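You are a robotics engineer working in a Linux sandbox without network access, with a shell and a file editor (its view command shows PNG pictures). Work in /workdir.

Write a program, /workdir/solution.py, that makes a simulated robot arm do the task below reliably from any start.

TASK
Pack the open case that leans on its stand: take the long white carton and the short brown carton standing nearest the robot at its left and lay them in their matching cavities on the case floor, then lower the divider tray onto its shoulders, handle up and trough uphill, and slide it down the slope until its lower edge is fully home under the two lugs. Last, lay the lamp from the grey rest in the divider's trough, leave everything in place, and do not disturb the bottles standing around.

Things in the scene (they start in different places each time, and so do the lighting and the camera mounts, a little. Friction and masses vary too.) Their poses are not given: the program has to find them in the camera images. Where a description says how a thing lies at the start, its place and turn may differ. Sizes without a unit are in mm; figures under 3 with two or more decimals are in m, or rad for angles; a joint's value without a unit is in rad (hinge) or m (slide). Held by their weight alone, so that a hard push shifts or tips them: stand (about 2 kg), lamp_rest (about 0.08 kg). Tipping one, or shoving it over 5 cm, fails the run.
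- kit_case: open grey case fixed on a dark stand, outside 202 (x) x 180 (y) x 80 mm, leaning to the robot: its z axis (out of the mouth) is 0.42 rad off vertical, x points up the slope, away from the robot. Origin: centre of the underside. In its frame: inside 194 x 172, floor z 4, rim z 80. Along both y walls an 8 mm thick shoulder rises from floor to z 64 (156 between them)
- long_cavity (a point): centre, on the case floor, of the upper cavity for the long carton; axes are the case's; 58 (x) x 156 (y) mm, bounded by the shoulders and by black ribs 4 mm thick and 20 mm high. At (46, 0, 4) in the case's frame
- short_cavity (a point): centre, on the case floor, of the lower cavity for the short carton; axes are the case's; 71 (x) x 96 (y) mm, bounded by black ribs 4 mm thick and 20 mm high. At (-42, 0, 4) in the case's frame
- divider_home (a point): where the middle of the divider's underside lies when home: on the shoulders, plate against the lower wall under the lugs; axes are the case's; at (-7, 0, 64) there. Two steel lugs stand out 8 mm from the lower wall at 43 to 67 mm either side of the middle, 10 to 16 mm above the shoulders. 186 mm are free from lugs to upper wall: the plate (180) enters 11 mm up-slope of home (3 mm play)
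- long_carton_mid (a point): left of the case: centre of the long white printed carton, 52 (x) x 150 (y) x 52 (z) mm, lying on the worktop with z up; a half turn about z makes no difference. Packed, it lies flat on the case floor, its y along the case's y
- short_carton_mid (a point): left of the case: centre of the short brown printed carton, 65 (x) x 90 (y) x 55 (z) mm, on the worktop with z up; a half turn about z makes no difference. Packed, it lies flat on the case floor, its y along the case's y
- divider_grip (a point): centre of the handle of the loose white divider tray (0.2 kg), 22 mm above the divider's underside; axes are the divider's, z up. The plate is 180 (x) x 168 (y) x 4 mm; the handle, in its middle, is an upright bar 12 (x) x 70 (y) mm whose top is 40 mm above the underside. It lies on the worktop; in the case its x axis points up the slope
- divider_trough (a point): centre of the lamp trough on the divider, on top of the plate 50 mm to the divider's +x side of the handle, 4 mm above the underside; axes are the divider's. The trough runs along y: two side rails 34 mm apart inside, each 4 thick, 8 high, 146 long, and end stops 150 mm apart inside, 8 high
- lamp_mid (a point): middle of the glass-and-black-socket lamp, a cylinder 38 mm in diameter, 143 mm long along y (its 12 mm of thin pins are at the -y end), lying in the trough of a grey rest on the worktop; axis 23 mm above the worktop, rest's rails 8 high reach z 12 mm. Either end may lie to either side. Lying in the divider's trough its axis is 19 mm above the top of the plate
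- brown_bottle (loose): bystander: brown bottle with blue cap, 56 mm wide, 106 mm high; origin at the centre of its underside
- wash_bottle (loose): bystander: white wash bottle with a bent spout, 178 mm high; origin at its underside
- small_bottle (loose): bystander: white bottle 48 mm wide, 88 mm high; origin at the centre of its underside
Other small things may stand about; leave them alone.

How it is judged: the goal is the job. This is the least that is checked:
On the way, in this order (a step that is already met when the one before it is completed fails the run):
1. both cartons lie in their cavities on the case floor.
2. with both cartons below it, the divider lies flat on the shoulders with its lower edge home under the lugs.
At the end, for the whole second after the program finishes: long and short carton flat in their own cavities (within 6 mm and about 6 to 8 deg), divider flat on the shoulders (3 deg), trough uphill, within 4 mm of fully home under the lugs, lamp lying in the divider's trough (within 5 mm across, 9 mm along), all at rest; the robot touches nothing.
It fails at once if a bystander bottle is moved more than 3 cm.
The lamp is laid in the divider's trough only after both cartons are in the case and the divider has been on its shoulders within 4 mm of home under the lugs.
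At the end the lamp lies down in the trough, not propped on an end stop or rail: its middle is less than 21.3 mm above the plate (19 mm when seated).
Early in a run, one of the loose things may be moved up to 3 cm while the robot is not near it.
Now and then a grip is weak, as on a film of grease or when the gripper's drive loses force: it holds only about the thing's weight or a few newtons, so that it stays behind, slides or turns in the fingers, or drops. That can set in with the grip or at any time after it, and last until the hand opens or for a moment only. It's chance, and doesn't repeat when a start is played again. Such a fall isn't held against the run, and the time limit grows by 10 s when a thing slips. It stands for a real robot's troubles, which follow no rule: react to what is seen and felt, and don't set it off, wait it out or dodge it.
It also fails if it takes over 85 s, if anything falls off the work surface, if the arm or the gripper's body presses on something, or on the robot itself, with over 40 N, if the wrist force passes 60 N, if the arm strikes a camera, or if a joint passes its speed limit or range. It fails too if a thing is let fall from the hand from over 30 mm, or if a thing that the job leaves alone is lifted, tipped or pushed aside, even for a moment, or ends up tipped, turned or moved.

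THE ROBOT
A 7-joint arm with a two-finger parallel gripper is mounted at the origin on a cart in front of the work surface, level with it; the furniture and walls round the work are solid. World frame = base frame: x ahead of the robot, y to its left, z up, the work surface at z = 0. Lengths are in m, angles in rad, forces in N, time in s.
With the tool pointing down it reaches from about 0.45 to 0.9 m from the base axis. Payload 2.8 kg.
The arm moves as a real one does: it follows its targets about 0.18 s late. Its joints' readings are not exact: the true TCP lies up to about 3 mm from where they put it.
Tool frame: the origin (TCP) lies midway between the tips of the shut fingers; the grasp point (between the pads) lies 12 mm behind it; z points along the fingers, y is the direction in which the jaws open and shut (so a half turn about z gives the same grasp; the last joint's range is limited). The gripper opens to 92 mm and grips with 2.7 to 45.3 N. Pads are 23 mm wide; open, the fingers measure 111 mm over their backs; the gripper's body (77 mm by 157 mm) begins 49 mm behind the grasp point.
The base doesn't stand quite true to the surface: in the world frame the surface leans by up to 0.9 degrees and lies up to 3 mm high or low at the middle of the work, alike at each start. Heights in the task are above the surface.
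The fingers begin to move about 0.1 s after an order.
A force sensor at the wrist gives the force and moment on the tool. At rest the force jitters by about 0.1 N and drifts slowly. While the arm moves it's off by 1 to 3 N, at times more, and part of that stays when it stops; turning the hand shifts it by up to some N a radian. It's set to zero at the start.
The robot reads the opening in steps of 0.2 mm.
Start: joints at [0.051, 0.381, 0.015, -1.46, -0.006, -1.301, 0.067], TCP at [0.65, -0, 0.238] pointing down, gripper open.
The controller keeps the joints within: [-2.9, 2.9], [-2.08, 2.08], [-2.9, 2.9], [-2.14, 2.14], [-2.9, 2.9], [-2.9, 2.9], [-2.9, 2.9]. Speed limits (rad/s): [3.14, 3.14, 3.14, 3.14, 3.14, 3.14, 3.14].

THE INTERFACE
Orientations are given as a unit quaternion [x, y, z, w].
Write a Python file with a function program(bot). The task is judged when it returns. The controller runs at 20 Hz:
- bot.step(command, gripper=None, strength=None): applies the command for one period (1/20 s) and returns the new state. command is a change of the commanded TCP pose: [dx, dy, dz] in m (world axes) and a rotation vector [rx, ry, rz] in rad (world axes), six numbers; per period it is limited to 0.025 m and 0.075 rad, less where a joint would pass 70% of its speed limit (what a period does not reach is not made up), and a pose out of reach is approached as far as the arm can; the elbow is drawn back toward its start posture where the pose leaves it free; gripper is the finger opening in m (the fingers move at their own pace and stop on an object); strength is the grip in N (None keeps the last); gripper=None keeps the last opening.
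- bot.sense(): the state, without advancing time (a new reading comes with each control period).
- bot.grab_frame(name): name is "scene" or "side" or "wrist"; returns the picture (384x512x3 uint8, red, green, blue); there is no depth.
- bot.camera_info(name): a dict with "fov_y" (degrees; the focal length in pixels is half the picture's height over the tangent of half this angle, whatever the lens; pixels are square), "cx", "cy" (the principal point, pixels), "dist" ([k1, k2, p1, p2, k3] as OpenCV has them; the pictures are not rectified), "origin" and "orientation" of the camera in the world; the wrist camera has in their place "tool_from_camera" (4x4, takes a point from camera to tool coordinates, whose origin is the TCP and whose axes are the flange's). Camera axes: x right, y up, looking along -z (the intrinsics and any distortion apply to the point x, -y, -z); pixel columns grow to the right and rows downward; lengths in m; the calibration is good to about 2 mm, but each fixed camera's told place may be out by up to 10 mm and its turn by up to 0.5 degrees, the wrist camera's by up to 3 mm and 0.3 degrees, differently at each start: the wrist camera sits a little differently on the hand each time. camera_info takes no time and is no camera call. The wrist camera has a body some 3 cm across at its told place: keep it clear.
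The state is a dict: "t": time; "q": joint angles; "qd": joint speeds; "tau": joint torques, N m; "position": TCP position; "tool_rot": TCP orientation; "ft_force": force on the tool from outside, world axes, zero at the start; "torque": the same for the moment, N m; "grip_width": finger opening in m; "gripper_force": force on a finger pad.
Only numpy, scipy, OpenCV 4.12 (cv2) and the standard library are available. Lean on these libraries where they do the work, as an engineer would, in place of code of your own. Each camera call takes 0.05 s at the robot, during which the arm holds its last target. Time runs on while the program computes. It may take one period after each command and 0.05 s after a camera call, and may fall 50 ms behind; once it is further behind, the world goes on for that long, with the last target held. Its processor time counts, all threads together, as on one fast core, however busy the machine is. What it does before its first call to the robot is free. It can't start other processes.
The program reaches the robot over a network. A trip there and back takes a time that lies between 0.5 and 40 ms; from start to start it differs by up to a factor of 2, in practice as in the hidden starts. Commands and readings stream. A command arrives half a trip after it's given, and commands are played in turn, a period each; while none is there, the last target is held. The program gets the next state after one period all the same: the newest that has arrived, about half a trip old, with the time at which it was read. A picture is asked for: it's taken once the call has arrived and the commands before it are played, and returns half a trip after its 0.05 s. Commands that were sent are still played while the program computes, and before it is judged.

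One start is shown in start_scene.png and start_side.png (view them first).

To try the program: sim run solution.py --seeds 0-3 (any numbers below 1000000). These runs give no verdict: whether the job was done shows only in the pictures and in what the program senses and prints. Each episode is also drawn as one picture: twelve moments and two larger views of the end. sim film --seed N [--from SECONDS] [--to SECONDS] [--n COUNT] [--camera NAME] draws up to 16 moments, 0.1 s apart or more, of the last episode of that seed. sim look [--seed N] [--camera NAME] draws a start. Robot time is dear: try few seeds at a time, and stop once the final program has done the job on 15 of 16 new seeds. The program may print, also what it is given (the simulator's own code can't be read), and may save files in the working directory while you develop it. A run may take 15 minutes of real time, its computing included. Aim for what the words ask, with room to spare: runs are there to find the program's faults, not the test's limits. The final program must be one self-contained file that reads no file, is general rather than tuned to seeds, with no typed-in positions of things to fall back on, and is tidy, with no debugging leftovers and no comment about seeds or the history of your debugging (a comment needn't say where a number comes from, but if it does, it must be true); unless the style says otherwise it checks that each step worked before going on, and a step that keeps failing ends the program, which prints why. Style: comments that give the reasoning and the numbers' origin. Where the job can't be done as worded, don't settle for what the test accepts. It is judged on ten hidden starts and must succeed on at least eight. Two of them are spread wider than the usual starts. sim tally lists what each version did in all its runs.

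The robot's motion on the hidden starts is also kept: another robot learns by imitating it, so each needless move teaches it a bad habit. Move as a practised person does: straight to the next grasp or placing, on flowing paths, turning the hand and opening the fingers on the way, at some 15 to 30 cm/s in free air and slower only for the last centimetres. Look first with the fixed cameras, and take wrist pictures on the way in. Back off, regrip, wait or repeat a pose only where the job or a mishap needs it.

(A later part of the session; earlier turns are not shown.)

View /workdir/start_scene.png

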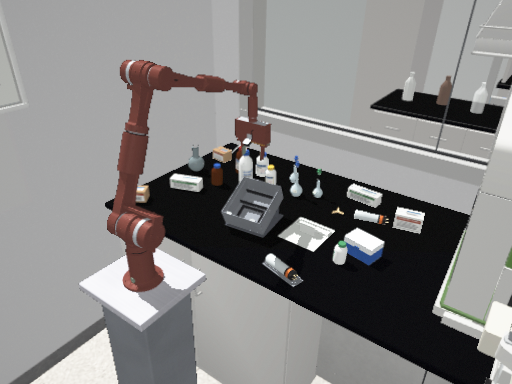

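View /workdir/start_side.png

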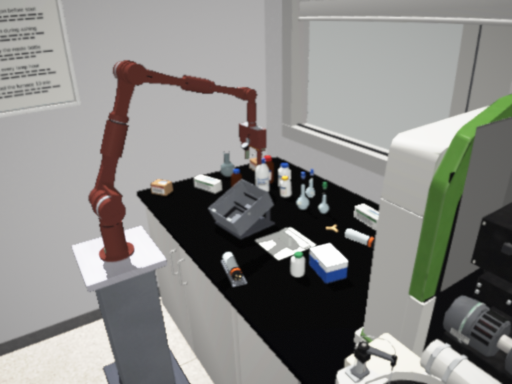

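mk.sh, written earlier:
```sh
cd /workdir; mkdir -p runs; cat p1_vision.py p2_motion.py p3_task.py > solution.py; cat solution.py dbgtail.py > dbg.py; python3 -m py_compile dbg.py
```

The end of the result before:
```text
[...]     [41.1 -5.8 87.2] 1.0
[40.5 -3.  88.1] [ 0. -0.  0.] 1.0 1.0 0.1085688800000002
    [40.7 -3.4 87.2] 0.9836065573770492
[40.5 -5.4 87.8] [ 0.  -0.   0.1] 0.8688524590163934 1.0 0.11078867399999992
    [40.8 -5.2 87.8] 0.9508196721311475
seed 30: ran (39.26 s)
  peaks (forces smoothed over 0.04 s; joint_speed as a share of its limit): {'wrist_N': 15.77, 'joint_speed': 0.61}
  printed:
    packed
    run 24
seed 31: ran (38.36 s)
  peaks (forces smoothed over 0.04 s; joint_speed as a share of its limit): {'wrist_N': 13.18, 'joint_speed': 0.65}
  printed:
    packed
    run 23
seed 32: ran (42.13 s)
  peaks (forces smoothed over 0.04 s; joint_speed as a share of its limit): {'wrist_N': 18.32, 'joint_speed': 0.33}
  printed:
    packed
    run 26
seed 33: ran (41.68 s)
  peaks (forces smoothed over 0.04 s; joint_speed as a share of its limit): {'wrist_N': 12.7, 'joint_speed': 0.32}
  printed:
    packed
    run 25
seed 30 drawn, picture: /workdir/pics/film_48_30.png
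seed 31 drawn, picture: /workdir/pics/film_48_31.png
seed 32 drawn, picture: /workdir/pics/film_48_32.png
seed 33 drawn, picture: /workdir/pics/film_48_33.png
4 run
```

```bash
cd /workdir && python3 sag.py 23 24 25 26; for k in 23 24 25 26; do python3 an.py $k | grep -E "incase|press \[" | cut -c1-170; done; cat > spd.py <<'E'
import pickle,sys,numpy as np,cv2
from scipy.spatial.transform import Rotation as Rot
rows=[]
for k in sys.argv[1:]:
    L=pickle.load(open(f'runs/{k}.pkl','rb'));S=[s[0] for s in L['steps']]
    t=np.array([s['t'] for s in S]);p=np.array([s['position'] for s in S]);R=Rot.from_quat([s['tool_rot'] for s in S])
    dt=np.maximum(np.diff(t),.02);v=np.linalg.norm(np.diff(p,axis=0),axis=1)/dt;w=(R[1:]*R[:-1].inv()).magnitude()/dt
    im=np.full((260,1900,3),255,'u1')
    for x in range(0,46,1):cv2.line(im,(x*42,0),(x*42,260),(225,225,225));cv2.putText(im,str(x),(x*42,12),0,.35,0)
    for y in (.1,.2,.3):cv2.line(im,(0,int(250-y*600)),(1900,int(250-y*600)),(225,225,225))
    for y,c in ((v*600,(0,0,200)),(w*100,(0,160,0)),(p[1:,2]*600,(200,100,0)),(np.array([s['grip_width'] for s in S])[1:]*600,(0,0,0))):
        cv2.polylines(im,[np.c_[t[1:]*42,250-y].astype(np.int32)],False,c,1,cv2.LINE_AA)
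    rows.append(im)
cv2.imwrite('pics/b.png',np.vstack(rows))
E
python3 spd.py 23 24 25 26
```

View /workdir/pics/b.png

```text
23 37.0 long  3.9 f 34-34 w 51.7-51.7 | short 13.6 f 34-34 w 64.7-64.7 | divid 23.2 f 36-36 w 11.8-11.8 | lamp 32.7 f 24-24 w 35.8-35.8
24 37.9 long  4.2 f 34-34 w 51.7-51.7 | short 14.0 f 34-34 w 64.7-64.7 | divid 23.3 f 36-36 w 11.8-11.8 | lamp 33.3 f 24-24 w 35.7-35.7
25 40.4 long  4.9 f 34-34 w 51.7-51.7 | short 15.7 f 34-34 w 64.7-64.7 | divid 25.2 f 36-36 w 11.8-11.8 | lamp 35.4 f 24-24 w 35.8-35.8
26 40.8 long  4.7 f 24-34 w 51.7-51.9 | short 15.3 f 34-34 w 64.7-64.7 | divid 25.0 f 36-36 w 11.8-11.8 | lamp 35.4 f 24-24 w 35.7-35.7
8 9.6  | case w [512.6 -79.9  60.4] [ -1.2 -23.3   0. ] a0.87 s0.54 | long incase [42.8  1.3 31.1] [-0.  -0.2  0.1] a1.00 s0.79
14 19.8  | case w [514.5 -81.2  60.9] [ -1.3 -23.5  -0.3] a0.98 s0.35 | short incase [-45.2   1.7  30.4] [-0.   0.1  0.2] a1.00 s0.77
20 29.3  | case w [513.6 -81.3  61.4] [ -1.  -23.5  -0.3] a0.97 s0.34 | div incase [-7.   1.  63.3] [-0.1 -0.   0.2] a1.00 s0.62
26 36.9  | case w [514.6 -80.4  61.2] [ -1.  -23.5  -0.2] a1.00 s0.33 | lamp incase [40.5 -1.5 87.9] [-0.3  0.  -0. ] a0.90 s1.00
8.7917 press [-6.8  1.9  8.7] [46.9  0.5 31.2]
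19.0 press [-4.5 -0.1  5.3] [-38.9   0.6  34.6]
27.3667 press [-6.9  0.1  9. ] [ 4.7  0.1 63.9]
28.6167 press [4.5 0.  3. ] [-6.1 -0.3 66.7]
36.025 press [-3.7  1.3  5.6] [42.6 -1.1 86.8]
8 10.1  | case w [542.1 -38.3  59.1] [  1.6 -23.3   0.2] a0.74 s0.55 | long incase [42.5  2.6 31. ] [ 0.1 -0.2 -0.3] a1.00 s0.77
14 19.9  | case w [542.9 -39.3  59.1] [  1.7 -23.5   0.2] a0.76 s0.38 | short incase [-44.7   0.3  31.6] [0.  0.3 0.4] a1.00 s1.00
20 29.5  | case w [543.8 -38.7  59.6] [  1.7 -23.5   0.2] a0.90 s0.34 | div incase [-6.8  1.5 63.9] [-0.1  0.1  0. ] a1.00 s0.64
26 37.8  | case w [543.4 -38.2  60.2] [  1.7 -23.4   0.3] a0.84 s0.33 | lamp incase [40.9 -0.  87.8] [-0.1  0.  -0.1] a0.93 s1.00
9.275 press [-3.1  0.5  4.5] [46.8  1.4 30.8]
19.125 press [-7.8  1.1 11.5] [-39.4  -0.8  32. ]
27.525 press [-10.5   1.1  13.1] [ 5.  -0.1 63.8]
28.775 press [ 2.8 -0.4  1.8] [-6.4  0.5 67.3]
36.925 press [-3.6  0.5  5.4] [42.8 -0.4 87.7]
8 11.2  | case w [641.1 -92.8  60.7] [ -6.3 -23.2  -0.1] a0.87 s0.56 | long incase [42.9  2.5 30.3] [-0.  -0.1 -0.2] a0.97 s0.79
14 21.7  | case w [641.5 -94.   59.6] [ -6.3 -23.5  -0. ] a0.77 s0.39 | short incase [-44.6   0.7  31.5] [ 0.   0.  -0.1] a1.00 s0.84
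20 31.7  | case w [641.7 -93.7  60.8] [ -6.3 -23.5  -0.1] a0.97 s0.34 | div incase [-7.   1.6 63.7] [-0.1  0.1  0.2] a1.00 s0.63
26 40.2  | case w [641.6 -92.5  60.8] [ -6.3 -23.3  -0. ] a0.91 s0.33 | lamp incase [40.8 -0.3 87.9] [-0.1 -0.  -0. ] a0.93 s1.00
10.375 press [-5.7  1.4  6.8] [46.8  0.9 31.2]
20.8583 press [-2.3  0.1  4. ] [-41.3   0.6  31.5]
29.6917 press [-5.9  1.1  7.8] [ 4.9  0.9 63.7]
30.9417 press [ 3.2 -1.1  1.2] [-7.4  0.9 67.2]
39.325 press [-3.3  1.   5.3] [41.3  0.  87.5]
8 11.1  | case w [603.5   0.5  61.6] [ -4.7 -23.3   0. ] a0.71 s0.60 | long incase [42.7 -1.  31.4] [ 0.1 -0.2 -0.2] a1.00 s0.79
14 21.0  | case w [603.2  -1.   59.9] [ -4.7 -23.5  -0.2] a0.82 s0.38 | short incase [-44.5  -0.1  32.6] [0.1 0.3 0.3] a1.00 s1.00
20 31.4  | case w [603.7  -0.5  61.1] [ -4.8 -23.5  -0.1] a0.86 s0.35 | div incase [-6.6  1.6 64.5] [-0.1 -0.   0.3] a1.00 s0.65
26 40.7  | case w [603.6   0.6  62.5] [ -4.9 -23.5  -0. ] a0.86 s0.37 | lamp incase [40.8 -1.1 87.4] [-0.2  0.  -0.1] a0.89 s1.00
10.1667 press [-1.4  0.6  2.4] [45.1  0.  29.1]
20.1583 press [-5.5  0.  10.2] [-41.3  -0.3  32. ]
29.3917 press [-7.4  0.2  9.4] [ 5.1  0.6 63.1]
30.6417 press [ 3.8 -0.2  1.3] [-7.1  0.8 66.7]
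39.775 press [-3.8  0.4  5.8] [43.3 -0.2 85.4]
```

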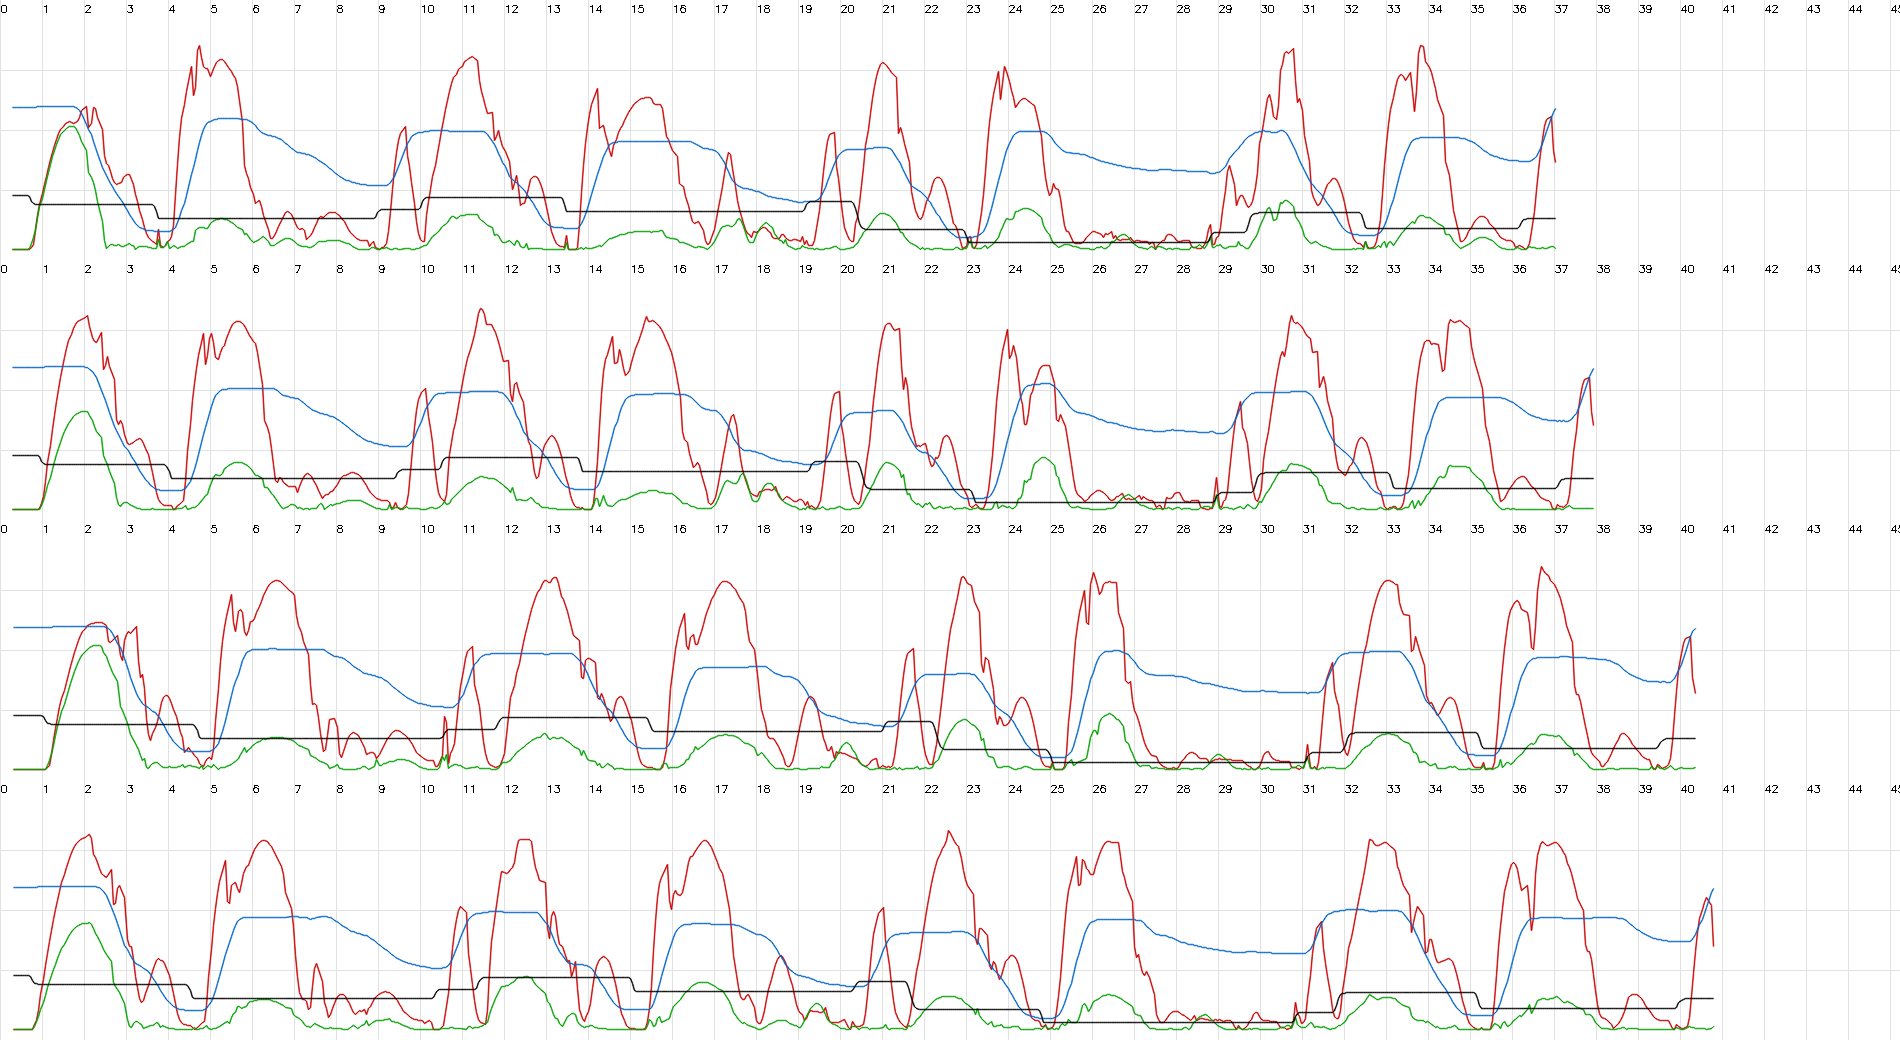

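```bash
cd /workdir && python3 - <<'E'
def sub(f,a,b,n=1):
    s=open(f).read();assert s.count(a)==n,(f,a,s.count(a));open(f,'w').write(s.replace(a,b))
t='p3_task.py'
sub(t,'(0.26, 0.73, y + 0.1, 0.52) if thing in self.cartons else (0.26, 0.72, -0.55, y - 0.08)','(0.26, 0.73, y + 0.05, 0.54) if thing in self.cartons else (0.26, 0.72, -0.55, y - 0.04)')
sub(t,'min(y + 0.25, 0.52)','min(y + 0.25, 0.54)')
sub(t,'''                return 10 * max(0, 0.015 - self.room(thing, thing.pose @ flip @ grip))
''','''                hand = thing.pose @ flip @ grip
                return 10 * max(0, 0.015 - self.room(thing, hand), -reach_to_spare(hand))
''')
sub(t,'''room beside a bottle or the case, or puts the divider's home out of reach."""''','''room beside a bottle or the case, or puts the thing or the divider's home out of reach."""''')
E
sh mk.sh; awk 'length>120{print FILENAME":"FNR": "length}' p?_*.py; python3 -m pyflakes solution.py 2>&1 | head; cat p3_task.py | head -c 29500
```

```bash
cd /workdir && tail -c +29501 p3_task.py; cat > t9.py <<'E'
exec(open('solution.py').read())
import pickle,os
np.set_printoptions(precision=0,suppress=True,linewidth=200)
P={}
for k in range(len(os.listdir('runs'))):
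    L=pickle.load(open(f'runs/{k}.pkl','rb'));d={}
    for f in L['fits']:
        if f[3]>.9 and L['views'][f[0]][1]=='wrist' and f[1] not in d and f[2][2,3]<.07:d[f[1]]=np.r_[f[2][:2,3]*1e3,np.degrees(wrap(2*heading(f[2]))/2)]
    for n in d:P.setdefault(n,[]).append(d[n])
for n in P:print(n,np.min(P[n],0),np.max(P[n],0))
TH=make_things();J=Job.__new__(Job)
for x in (.46,.48,.5,.52):
  for y in (0,.1):
    c=case_at((x,y),0);print(x,y,[round(1e3*reach_to_spare(c@HOME@J.grip(TH[2],0,l))) for l in (0,.3,-.3,.45,-.45,.6,-.6)])
E
python3 t9.py
```

```text


# ---------------------------------------------------------------- the job

# The hand on a thing: pointing down, jaws along its x, the camera on its +y side.
SQUARE = np.array([[0, 1, 0], [1, 0, 0], [0, 0, -1.0]])
MARGIN = 0.018  # kept from the case and the bottles when travelling
HOVER = 0.075  # over a grasp, where the way down begins
ABOVE = frame(-Z * HOVER)
HOME = frame((-0.007, 0, 0.064))  # the divider in the case
CREEP = 0.006  # the last stretch to a seat is felt for
TRIES = 4


class Job:
    def __init__(self, bot, things):
        self.long, self.short, self.divider, self.lamp = things
        self.cartons = self.long, self.short
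        self.arm = Arm(bot)
        self.case = None
        self.bottles = []
        self.start_views, self.trough_seen = [], False
        self.between_jaws = 0.0  # tool y at which the camera, with its mount's error, sees a gripped thing
        self.packed = {}  # name -> (thing, its pose in the case's frame)

    def run(self):
        self.first_look()
        for thing, place in ((self.long, self.place_carton), (self.short, self.place_carton),
                             (self.divider, self.place_divider), (self.lamp, self.place_lamp)):
            for attempt in range(TRIES):
                try:
                    if attempt:
                        self.recover(thing)
                    if thing.name not in self.packed:
                        self.fetch(thing)
                        place(thing)
                    break
                except Mishap as mishap:
                    print(f"{self.arm.state['t']:.1f} s: {mishap}")
            else:
                self.arm.held = None
                self.arm.brake()
                self.arm.finish()
                return f"gave up on the {thing.name} after {TRIES} tries"
        self.arm.finish()
        return "packed"

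    # ---- looking

    def first_look(self):
        # In order of trust: the side camera is blurred.
        scene, wrist, side = self.start_views = [self.arm.look(name) for name in ("scene", "wrist", "side")]
        match = find_case_afar(scene)
        if match.agree < 0.55:
            match = best_of([match, find_case_afar(side)])
        if match.agree < 0.4:
            raise Mishap("the case is not to be seen")
        self.case = match.pose
        self.note_bottles(wrist)

    def zone(self, thing):
        """The cartons lie left of the case, the rest right of it. The spare carton and lamp
        further back are out of these bounds."""
        y = self.case[1, 3]
        return (0.26, 0.73, y + 0.05, 0.54) if thing in self.cartons else (0.26, 0.72, -0.55, y - 0.04)

    def in_the_way(self, but=None):
        """What may hide a part of what is looked for."""
        things = [(thing.shape, self.case @ T) for thing, T in self.packed.values() if thing is not but]
        return things + [(CASE, self.case)]

    def spot(self, thing, views, zone):
        """Find a thing on the worktop. A lamp that has been lifted may lie on its rest or beside it."""
        ways = [(thing.shape, thing.rest)]
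        if thing is self.lamp and thing.spot is not None:
            ways = [(LAMP["rest"], 0.023), (LAMP["black"], 0.019)]
        best, best_way = Match(), ways[0]
        for view, way in product(views, ways):
            thing.shape, thing.rest = way
            match = find_on_worktop(view, thing, zone, self.in_the_way())
            if match.merit > best.merit:
                best, best_way = match, way
            if best.merit > 0.93:
                break
        thing.shape, thing.rest = best_way
        return best

    def note_bottles(self, view):
        for bottle in find_bottles(view):
            self.bottles = [b for b in self.bottles if np.hypot(b[0] - bottle[0], b[1] - bottle[1]) > 0.04]
            self.bottles.append(bottle)

    def measure_case(self, view, wide=False, also=None):
        """Wide is 6 cm, for the fixed camera's error (3 cm on the worktop) and a 3 cm shove.
        Otherwise the case is expected where it was, or where a push has slid its stand to."""
        others = self.in_the_way()[:-1] + ([also] if also else [])
        if self.arm.held:
            others.append((self.arm.held.shape, view.tool @ self.arm.held.in_hand))
        match = Match()
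        if not wide:
            match = fit(view, CASE, self.case, (0.002, 0.002, 0.001, 0.003, 0.003, 0.01), others, (3, 2, 2))
        if match.agree < 0.7:
            moved = find_case_near(view, self.case, 0.06 if wide else 0.015, others)
            if moved.agree > match.agree + 0.1 and moved.seen > 0.15:
                match = moved
        if match.agree > 0.6:
            self.case = match.pose
        return match.agree > 0.6

    def measure_in_hand(self, view, thing, first=False):
        """Update where the thing sits in the fingers; returns the change, or None if it is not
        made out. The jaws leave it free only to slide along the pads and turn about their axis.
        The first picture has the black worktop behind it; later ones overrule it only if clear."""
        loose = np.array([0.005, 0.002, 0.003, 0.005, 0.03, 0.005])
        T, axes = view.tool @ thing.in_hand, view.tool[:3, :3]
        if thing is self.lamp:
            # Its slim outline says little of its depth, and the grey rest below would mislead.
            loose[1] = 0.0003
            thing.shape = LAMP["black"]
            view.blank(apply(thing.spot, LampShape.REST), margin=6)
            match = fit(view, thing.shape, T, loose * (1, 1, 0.1, 0.2, 0.1, 0.2), reaches=(8, 5, 3), axes=axes)
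        elif first:
            match = fit(view, thing.shape, T, loose, reaches=(10, 6, 3, 2), axes=axes)
        else:
            match = fit(view, thing.shape, T, loose * 0.15, reaches=(4, 3, 2), axes=axes)
        if match.agree < (0.6 if thing is self.lamp else 0.8):
            pivot = view.tool @ frame(-Z * 0.012)
            poses = [pivot @ frame(R=turn(Y * a)) @ inv(pivot) @ T for a in span(0.7, 0.1)]
            along = span(0.018 if first else 0.003, 0.003)  # a weak grip lets it sink and turn, no more
            shifts = grid(along, [0], np.arange(-0.009, 0.022, 0.003)) @ axes.T
            moved = best_of(fit(view, thing.shape, T, loose, reaches=(8, 5, 3, 2), axes=axes)
                            for T in search(view, thing.shape, poses, shifts, 3, keep=3))
            if moved.agree > max(match.agree + 0.15, 0.6 if first else 0.8):
                match = moved
        if match.agree < 0.5:
            return None
        now = inv(view.tool) @ match.pose
        change, thing.in_hand, thing.picture = difference(now, thing.in_hand), now, view
        if first and match.agree > 0.9:
            self.between_jaws = now[1, 3]
        return change

    # ---- moving about

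    def gaps(self, coords):
        points = hand_points(self.arm.opening or self.arm.state["grip_width"])
        if self.arm.held:
            thing = self.arm.held
            load = box_points(*thing.shape.corners[[0, -1]], step=0.025)
            points = np.r_[points, apply(thing.in_hand, load)]
        self.arm.pace()
        return gaps(to_poses(coords), points, self.case, self.bottles)

    def travel(self, pose, lift=0.0):
        """Up, across and down in one arc: as low, and with as much overlap, as there is room for."""
        arm = self.arm
        start, end = arm.goal, to_coords(pose)
        across = (end - start) * (1, 1, 0, 1, 1, 1)
        # Near the elbow's limit the arm has to swivel, which takes time.
        crossing = stroke_time(across) * (1.25 if reach_to_spare(pose) < 0.04 else 1)
        gap_now, gap_end = self.gaps(np.array([arm.path(0)[0], end]))

        def clear(path):
            """Near its two ends, a path can have no more room than they do."""
            away = [np.linalg.norm(path[:, :2] - p[:2], axis=1) for p in (start, end)]
            need = np.minimum(np.minimum(gap_now + 0.5 * away[0], gap_end + 0.25 * away[1]) - 0.003, MARGIN)
            return (self.gaps(path) >= need).all()

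        def with_strokes(*strokes):
            t = np.linspace(0, max(delay + duration for _, duration, delay in strokes), 26)
            return arm.path(t) + sum(d * ease((t[:, None] - delay) / duration) for d, duration, delay in strokes)

        up = np.eye(6)[2]
        rise = max(lift, end[2] - start[2], 0)
        while rise < 0.3 and not clear(start + up * rise + np.linspace(0, 1, 20)[:, None] * across):
            rise += 0.012
        rising = (up * rise, stroke_time(up * rise), 0.0)
        # With a load, the first 2 cm go straight up, out of whatever it lay in or next to.
        wait = 0.3 if arm.held else 0.0
        longest = max(rising[1], arm.time_left())
        while wait < longest and not clear(with_strokes(rising, (across, crossing, wait))):
            wait += 0.1
        drop = up * (end[2] - start[2] - rise)
        sinking = stroke_time(drop) * 1.2
        sink_at = max(wait + crossing + 0.2 - sinking, rising[1] if rise else 0)
        while sink_at < wait + crossing and not clear(
                with_strokes(rising, (across, crossing, wait), (drop, sinking, sink_at))):
            sink_at += 0.1
        for stroke in (rising, (across, crossing, wait), (drop, sinking, sink_at)):
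            if np.linalg.norm(stroke[0]) > 1e-5:
                arm.stroke(*stroke)

    def until_within(self, distance):
        self.arm.run_until(lambda: np.linalg.norm(self.arm.left()[:2]) < distance
                           and abs(self.arm.left()[5]) < 0.6)

    # ---- picking up

    def grip(self, thing, shift=0.0, lean=0.0):
        """The hand in the thing's frame, shifted along its y and leaning about the jaws' axis."""
        pads = frame((0, shift, thing.tip + 0.012 + 0.01 * abs(lean)), turn(X * lean) @ SQUARE)
        return pads @ frame(Z * 0.012)

    def roll(self, thing):
        """How far it has rolled about its own y from lying flat in the case."""
        up = thing.pose[:3, :3].T @ self.case[:3, 2]
        return np.arctan2(-up[0], up[2])

    def room(self, thing, hand):
        """How far the open hand stays from the case and the bottles on its way down to a grasp."""
        self.arm.pace()
        way_down = np.array([hand @ frame(-Z * back) for back in (0, HOVER / 2, HOVER)])
        return gaps(way_down, hand_points(thing.opening), self.case, self.bottles).min()

    def choose_grasp(self, thing):
        """The hand's pose for the grasp. It is square and central unless that leaves too little
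        room beside a bottle or the case, or puts the thing or the divider's home out of reach."""
        # Of the two ways round, take the one with the camera to the left, if the last joint allows.
        def awkward(flip):
            hand = to_coords(thing.pose @ flip @ self.grip(thing))
            return abs(hand[5] - np.pi / 2) + 10 * (abs(hand[5] - np.arctan2(hand[1], hand[0])) > 2.85)

        flip = min((np.eye(4), HALF_TURN), key=awkward)
        if thing is self.divider:
            def shortfall(grip):
                return 20 * max(0, -reach_to_spare(self.case @ HOME @ flip @ grip))
            options = grid([0], span(0.45, 0.075))
        elif thing.astray and thing is self.lamp:
            # Only its socket is sure to be clear of the divider's handle.
            return thing.pose @ frame(-Y * 0.05) @ flip @ self.grip(thing)
        elif thing.astray:
            # The walls leave room only for a hand square to the case, so a rolled carton is
            # taken by its ridges, which lie lower than its faces would.
            roll = self.roll(thing)
            return thing.pose @ frame(R=turn(-Y * roll)) @ frame(-Z * 0.013 * abs(roll)) @ flip @ self.grip(thing)
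        else:
            def shortfall(grip):
                hand = thing.pose @ flip @ grip
                return 10 * max(0, 0.015 - self.room(thing, hand), -reach_to_spare(hand))
            most = thing.shape.corners[-1, 1] - 0.03  # so that the pads stay well on it
            options = grid(span(most, 0.015), span(0.3 if thing is self.lamp else 0.2, 0.1))
        grip = self.grip(thing)
        if shortfall(grip) > 0:
            shift, lean = min(options, key=lambda o: abs(o[0]) + 0.2 * abs(o[1]) + shortfall(self.grip(thing, *o)))
            grip = self.grip(thing, shift, lean)
        return thing.pose @ flip @ grip

    def take_pose(self, thing, match, view):
        thing.pose = match.pose if thing.astray else on_worktop(match.pose[:2, 3], heading(match.pose), thing.rest)
        if thing is self.divider:
            # Until the wrist camera has seen the trough, it is taken to be on the far side.
            side = trough_side(view, match.pose) if view else 0
            if side < -0.05 or (side < 0.05 and not self.trough_seen and thing.pose[0, 0] < 0):
                thing.pose = thing.pose @ HALF_TURN
            self.trough_seen |= abs(side) > 0.05

    def look_around(self, thing, zone):
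        """For a thing the fixed cameras cannot see: look down on the zone from above."""
        for x in np.clip((zone[1] - 0.15, zone[0] + 0.15), 0.48, 0.7):
            self.travel(frame((x, (zone[2] + zone[3]) / 2 - 0.03, 0.26), SQUARE))
            self.until_within(0.04)
            view = self.arm.look()
            self.note_bottles(view)
            match = self.spot(thing, [view], zone)
            if match.merit > 0.75:
                return self.take_pose(thing, match, view)
        raise Mishap(f"the {thing.name} is not to be seen")

    def sight(self, thing, view, wide):
        """Update a lying thing's pose from a wrist picture; False if it is not made out."""
        others = self.in_the_way()
        if thing.astray:
            match = fit_astray(view, thing, thing.pose, self.case, others)
        else:
            match = Match() if wide else fit(view, thing.shape, thing.pose, LYING, others, (6, 4, 3, 2))
            if match.agree < 0.85 or not plausible(view, thing, match):
                match = find_again(view, thing, others)
        self.note_bottles(view)
        if match.merit > 0.7:
            self.take_pose(thing, match, view)
        return match.merit > 0.7

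    def approach(self, thing):
        """Go to just above the grasp. A first picture from high up catches a thing that is some
        centimetres off or was moved; a second, close and slow, gives the last millimetres."""
        arm = self.arm
        self.travel(self.choose_grasp(thing) @ ABOVE)
        self.until_within(0.04)
        if not thing.astray and self.sight(thing, arm.look(), wide=True):
            arm.steer(self.choose_grasp(thing) @ ABOVE)
        arm.finish(early=0.3)
        return self.sight(thing, arm.look(), wide=False) or thing.astray

    def fetch(self, thing):
        arm = self.arm
        self.trough_seen = False
        if thing.pose is None:
            match = self.spot(thing, self.start_views, self.zone(thing))
            if match.merit > 0.75:
                self.take_pose(thing, match, None)
        roll = abs(self.roll(thing)) if thing.astray and thing in self.cartons else 0
        across = thing.width * np.cos(roll) + 2 * thing.rest * np.sin(roll)
        # In the case there is little room for the fingers.
        arm.opening = min(across + 0.016, 0.092) if thing.astray else thing.opening
        if thing.pose is None or not self.approach(thing):
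            self.look_around(thing, self.zone(thing))
            if not self.approach(thing):
                raise Mishap(f"the {thing.name} is not where it was seen")
        grasp = self.choose_grasp(thing)
        if size(to_coords(grasp @ ABOVE) - arm.goal) > 0.008:
            arm.steer(grasp @ ABOVE)
            arm.finish(early=0.2)
        else:
            arm.go(grasp @ ABOVE, 0.35)
        arm.settle()
        descent = 2.6 if thing.astray or self.room(thing, grasp) < 0.004 else 0.95  # slow, if it may touch
        arm.go(grasp, descent)
        arm.finish(early=descent - 0.35)
        if arm.press(grasp[:3, 2], 0, 0, limit=7) is not None and size(to_coords(grasp) - arm.goal) > 0.008:
            raise Mishap(f"the fingers met something on the way down to the {thing.name}")
        arm.close_on(thing, across)
        arm.touching = False
        thing.in_hand = inv(arm.pose) @ thing.pose
        thing.in_hand[1, 3], thing.picture = self.between_jaws, None
        if not thing.astray:
            thing.spot = thing.pose

    # ---- putting in

    def hand_for(self, thing, T):
        """The hand's pose that holds the thing at T in the case's frame."""
        options = [self.case @ T @ flip @ inv(thing.in_hand)
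                   for flip in (np.eye(4), HALF_TURN)[:1 + thing.symmetric]]
        return max(options, key=lambda hand: hand[1, 0])  # camera to the left

    def lift_out(self, thing):
        """Raise a held thing square out of the case, until it is over the rim."""
        corners = apply(inv(self.case) @ self.arm.pose @ thing.in_hand, thing.shape.corners)
        self.arm.touching = False
        self.arm.shift(self.case[:3, 2] * max(RIM + 0.02 - corners[:, 2].min(), 0.02))
        self.arm.finish(early=0.1)

    def carry(self, thing, way_in):
        """Bring the thing to the start of its way in, measuring it and the case on the way."""
        arm = self.arm

        def start():
            return self.hand_for(thing, way_in()[0][0])

        if thing.astray:
            self.lift_out(thing)
            self.travel(start())
        else:
            # The lamp has to be well off its rest to have black behind it.
            lifted = arm.goal[2] + (0.12 if thing is self.lamp else 0.04)
            if self.gaps(arm.goal + np.outer((0.03, 0.06, 0.09), np.eye(6)[2])).min() < 0.003:
                away = (arm.goal[:3] - self.case[:3, 3]) * (1, 1, 0)  # out from under the case's overhang
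                arm.shift(0.04 * away / np.linalg.norm(away) + Z * 0.015)
                arm.finish(early=0.1)
            self.travel(start(), lift=0.06)
            arm.run_until(lambda: arm.state["position"][2] > lifted)
            change = self.measure_in_hand(arm.look(), thing, first=True)
            if change is None or np.linalg.norm(change[:3]) > 0.012 or np.linalg.norm(change[3:]) > 0.15:
                raise Mishap(f"the {thing.name} is slipping in the fingers")
            arm.steer(start())
            self.until_within(0.035)
            # The stand may have been shoved early on; by the divider's turn the case is well known.
            self.measure_case(arm.look(), wide=thing in self.cartons)
            arm.steer(start())
        arm.finish()

    def lower(self, thing, way_in, slack):
        """Follow the way in, a list of (pose in the case, start, duration), then creep on until
        the seat is felt. A contact more than the slack too high is an edge caught: lift off,
        look again and shy away from that side."""
        arm = self.arm
        aim = np.zeros(3)
        for _ in range(3):
            arm.settle()
            view = arm.look()
            # Against the case an outline is less sure than print that has not moved (unmoved, it
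            # correlates by 0.86 or more), and the lamp's glass cannot be told from the white divider.
            if thing is not self.lamp and same_marks(thing, view) < 0.8:
                self.measure_in_hand(view, thing)
            if not self.measure_case(view) and thing in self.cartons:
                self.measure_case(view, wide=True)
            down = -self.case[:3, 2]
            steps = [(self.hand_for(thing, frame(aim) @ T), *timing) for T, *timing in way_in()]
            if abs(thing.in_hand[0, 2]) > (0.6 if thing is self.divider else 0.33):
                raise Mishap(f"the {thing.name} has turned too far in the fingers")
            off = size(to_coords(steps[0][0]) - arm.goal)
            arm.go(steps[0][0], 0.3 + 15 * off)
            if off > 0.004:
                arm.finish(early=0.1)
            for hand, start, duration in steps[1:]:
                arm.go(hand, duration, start)
            contact = arm.press(down, CREEP + 0.005, 0.015)
            short = (steps[-1][0][:3, 3] - arm.pose[:3, 3]) @ down + CREEP
            if contact is None or short < slack:
                return
            print(f"{arm.state['t']:.1f} s: the {thing.name} caught {short / MM:.0f} mm above its seat")
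            lever = self.case[:3, :3].T @ np.cross(contact[:3], contact[3:]) * (1, 1, 0)
            aim -= 0.0012 * lever / (np.linalg.norm(lever) + 1e-9)
            arm.go(steps[0][0])
            arm.wait(0.3)
            arm.touching = False
            arm.finish()
        raise Mishap(f"the {thing.name} does not go in")

    def draw_back(self, clear):
        """Back along the fingers, until their tips are so far over the handle or the rim."""
        arm = self.arm
        top = 0.104 if all(carton.name in self.packed for carton in self.cartons) else RIM

        def height():
            return apply(inv(self.case), arm.path(0)[0, :3])[2] - top

        arm.shift(-arm.pose[:3, 2] * max(clear + 0.028 - height(), 0))
        arm.run_until(lambda: height() > clear)

    def lies_right(self, thing, T):
        """Whether a thing at T in the case's frame is packed; a little inside what is asked."""
        seat, tolerance, tilt = self.seat(thing)
        turned = T[:3, :3] @ (HALF_TURN[:3, :3] if thing.symmetric and T[1, 1] < 0 else np.eye(3))
        angle = np.linalg.norm(turned[[0, 2], 1]) if thing is self.lamp else np.linalg.norm(rotvec(turned))
        return (np.abs(T[:3, 3] - seat[:3, 3]) < np.multiply(tolerance, MM)).all() and angle < tilt

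    def seat(self, thing):
        """Its packed pose in the case's frame, and how far off (mm, rad) it may be seen to lie."""
        if thing is self.divider:
            return HOME, (3, 4, 4), 0.045
        if thing is self.lamp:
            plate = self.packed[self.divider.name][1]
            return frame((plate[0, 3] + 0.05, plate[1, 3], HOME[2, 3] + 0.023)), (4.5, 8, 5), 0.1
        return frame((0.046 if thing is self.long else -0.042, 0, 0.004 + thing.rest)), (5.5, 5.5, 5), 0.09

    def leave_and_check(self, thing, agree):
        """Draw back, and see on the way out whether the thing lies right."""
        expected = self.seat(thing)[0]
        if (inv(self.case) @ thing.pose)[1, 1] < 0:
            expected = expected @ HALF_TURN
        self.draw_back(0.06 if thing is self.lamp else 0.022)  # from lower down, the hand hides the lamp's socket
        view = self.arm.look()
        self.measure_case(view, also=(thing.shape, self.case @ expected))
        if thing is self.lamp:
            thing.shape = LAMP["white"]
        spread = (0.003, 0.003, 0.002, 0.015, 0.015, 0.02)
        along = (0, -0.005, 0.005) if thing is self.lamp else (0,)  # its rings are 5 mm apart
        match = best_of(fit(view, thing.shape, self.case @ expected @ frame(Y * y), spread, self.in_the_way(),
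                            (6, 4, 3, 2), self.case[:3, :3]) for y in along)
        lies = inv(self.case) @ match.pose
        if match.agree > agree and self.lies_right(thing, lies):
            self.packed[thing.name] = thing, lies
        return thing.name in self.packed

    def let_go(self, thing, opening):
        thing.pose = self.arm.pose @ thing.in_hand
        self.arm.open_to(opening)
        if not self.leave_and_check(thing, agree=0.55):  # its seat was felt, so less of it need be seen
            raise Mishap(f"the {thing.name} is not seen to lie right")

    def least_short(self, thing, pose, spare, most):
        """By how little to fall short of the case's tilt, to have so much reach to spare."""
        return next((angle for angle in np.arange(0, most, 0.02)
                     if reach_to_spare(self.hand_for(thing, pose(angle))) > spare), most)

    def place_carton(self, thing):
        middle, half = self.seat(thing)[0][0, 3], thing.shape.corners[-1]
        mouth = 0.064 if thing is self.long else 0.024  # between the shoulders, or the ribs

        def standing(short_of):
            """Near the base the arm cannot tilt as far as the case. The carton then goes in on its
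            uphill edge, centred between the 20 mm ribs, and settles as the jaws open."""
            edge = middle + half[0] * np.cos(short_of) - 0.01 * np.tan(short_of)
            return frame((edge, 0, 0.004), turn(Y * short_of)) @ frame((-half[0], 0, half[2]))

        def way_in():
            short_of = self.least_short(thing, standing, 0.0, 0.3)
            # Above the rim the elbow is at its tightest, so the last of the tilt comes on the way down.
            above = self.least_short(thing, lambda a: frame(Z * RIM) @ standing(a), 0.05, 0.3)
            return edge_first(standing(short_of), 0.004, half[1], mouth, 0.003, standing(max(above, short_of)))

        if thing.astray:
            # Taken by its ridges, it may or may not have rolled flat in the jaws. Set down
            # half way between the two, it settles the right way up on the worktop.
            thing.in_hand = thing.in_hand @ frame(R=turn(-Y * self.roll(thing) / 2))
            self.put_back(thing)
            self.fetch(thing)
        self.carry(thing, way_in)
        self.lower(thing, way_in, slack=0.008)
        self.let_go(thing, thing.width + 0.016)

    def place_divider(self, thing):
        arm = self.arm

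        def way_in():
            entry = frame(X * 0.011) @ HOME
            return edge_first(entry, HOME[2, 3], 0.084, RIM, 0.002, entry)

        lies = inv(self.case) @ thing.pose
        on_shoulders = thing.astray and abs(lies[2, 3] - HOME[2, 3]) < 0.004 and lies[2, 2] > np.cos(0.06)
        if not on_shoulders:
            self.carry(thing, way_in)
            self.lower(thing, way_in, slack=0.005)
        downhill = -self.case[:3, 0]
        arm.shift(self.case[:3, 2] * 0.0007, 0.1)  # unload it, so that friction is not taken for the wall
        if not on_shoulders:
            arm.shift(downhill * 0.006, 0.45)
        arm.press(downhill, 0.018 if on_shoulders else 0.012, 0.014)
        self.let_go(thing, 0.03)

    def place_lamp(self, thing):
        def way_in():
            """Into the trough, nearly against the lower rail, which it would roll to, and 2 mm toward
            its pins, which pass over an end stop as the glass does not. Being round, it needs no
            more of the case's tilt than the arm reaches with ease."""
            def lying(short_of):
                pins = np.sign(thing.in_hand[0, 1])  # the tool's x will point along the case's y
                return self.seat(thing)[0] @ frame((-0.0005, -0.002 * pins, 0), turn(Y * short_of))

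            above = frame(Z * 0.04) @ lying(self.least_short(thing, lying, 0.06, 0.3))
            seat = lying(self.least_short(thing, lying, 0.03, 0.1))  # more, and a fingertip meets the rail
            return [(above, 0, 0), (frame(Z * CREEP) @ seat, 0, 0.9)]

        self.carry(thing, way_in)
        self.lower(thing, way_in, slack=0.004)
        self.let_go(thing, 0.052)

    # ---- after a mishap

    def over_case(self, point, margin=0.0):
        return (np.abs(apply(inv(self.case), point)[:2]) < np.add((0.101, 0.09), margin)).all()

    def put_back(self, thing):
        """Set a thing that is held badly down where it came from, to take it afresh."""
        arm = self.arm
        arm.touching = False
        if self.over_case(arm.pose[:3, 3]):
            self.lift_out(thing)
        # It may have swung and hang half its length low, so the whole way down is felt for,
        # with a grip light enough for it to pivot flat again.
        self.travel(frame(Z * 0.07) @ thing.spot @ inv(thing.in_hand))
        arm.finish()
        arm.strength = 10
        arm.press(-Z, 0.09, 0.035, limit=6)
        arm.open_to(max(thing.opening, min(arm.state["grip_width"] + 0.016, 0.092)))
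        thing.pose, thing.astray = thing.spot, False
        arm.shift(-arm.pose[:3, 2] * 0.1)
        arm.finish()

    def recover(self, thing):
        """Free the hand, then find where the thing has got to."""
        arm = self.arm
        arm.brake()
        if arm.held:
            arm.wait(0.3)
            self.put_back(thing)
        arm.opening = thing.width + 0.016 if self.over_case(arm.goal[:3]) else thing.opening
        arm.wait(0.3)  # and let it come to rest
        arm.touching = False
        if thing.pose is None:
            return
        if self.over_case(arm.goal[:3]):
            if self.leave_and_check(thing, agree=0.8):  # it may have fallen into place
                return
        elif arm.goal[2] < 0.11:
            arm.shift(Z * (0.11 - arm.goal[2]))
        arm.finish()
        x, y = thing.pose[:2, 3]
        zone = (max(x - 0.25, 0.26), min(x + 0.2, 0.73), max(y - 0.25, -0.55), min(y + 0.25, 0.54))
        near_case = self.over_case(thing.pose[:3, 3], margin=0.06)
        if not (self.seek_on_worktop(thing, zone) or (near_case and self.seek_in_case(thing))):
            self.look_around(thing, zone)

    def seek_on_worktop(self, thing, zone):
        thing.astray = False
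        for camera in ("wrist", "scene", "side"):
            view = self.arm.look(camera)
            match = self.spot(thing, [view], zone)
            if match.merit > 0.8:
                self.take_pose(thing, match, view if camera == "wrist" else None)
                return True
        return False

    def seek_in_case(self, thing):
        arm = self.arm
        # From here the wrist camera has the whole case in view, clear of
```

```text
the fingers.
        self.travel(self.case @ frame((0.02, -0.045, RIM + 0.11), turn(Y * 0.2) @ SQUARE))
        arm.opening = 0.09
        arm.finish()
        view = arm.look()
        if not self.measure_case(view):
            self.measure_case(view, wide=True)
        if thing is self.lamp:
            thing.shape = LAMP["white"]
        match = find_astray(view, thing, self.case, self.in_the_way())
        if match.merit < 0.7:
            return False
        thing.astray = True
        self.take_pose(thing, match, view)
        lies = inv(self.case) @ thing.pose
        if self.lies_right(thing, lies):
            self.packed[thing.name] = thing, lies
        return True


def edge_first(seat, bottom, half_width, mouth, play, start):
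    """A way in for a thing whose play to either side is no more than the hand's wander. Its left
    edge, 12 mm lower than the right, dips into the mouth wide of the left wall and closes up to
    it; the right edge then comes down with all the play to itself."""
    tilt = 0.012 / (2 * half_width)

    def tipped(T, aside, height):
        return frame((0, half_width + aside, height), turn(-X * tilt)) @ frame((0, -half_width, -bottom)) @ T

    dip = 0.35 + 1.9 * np.sqrt(RIM + 0.014 - mouth)
    rest = 0.6 + 14 * max(mouth - 0.013 - bottom, 0)
    return [(tipped(start, -play, RIM + 0.008), 0, 0),
            (tipped(seat, -play, mouth - 0.005), 0, dip),
            (tipped(seat, play, mouth - 0.008), dip - 0.15, 0.35),
            (frame(Z * CREEP) @ seat, dip + 0.08, rest)]


def program(bot):
    cv2.setNumThreads(1)
    things = make_things()
    try:
        print(Job(bot, things).run())
    except Mishap as mishap:
        print("stopped:", mishap)
long [327. 185. -24.] [670. 439.  14.]
case [509. -92. -11.] [679. 113.  10.]
short [368. 243. -23.] [660. 480.  21.]
div [ 472. -392.  -11.] [ 625. -174.   11.]
lamp [ 297. -402.  -18.] [ 450. -154.   21.]
0.46 0 [-67, -54, -53, -39, -38, -21, -20]
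0.46 0.1 [-50, -64, -14, -61, 10, -53, 34]
0.48 0 [-47, -35, -34, -21, -20, -3, -2]
0.48 0.1 [-31, -44, 3, -41, 26, -33, 50]
0.5 0 [-27, -15, -15, -2, -1, 15, 16]
0.5 0.1 [-12, -24, 21, -21, 43, -13, 66]
0.52 0 [-7, 4, 5, 17, 18, 33, 34]
0.52 0.1 [7, -5, 39, -1, 60, 6, 82]
```

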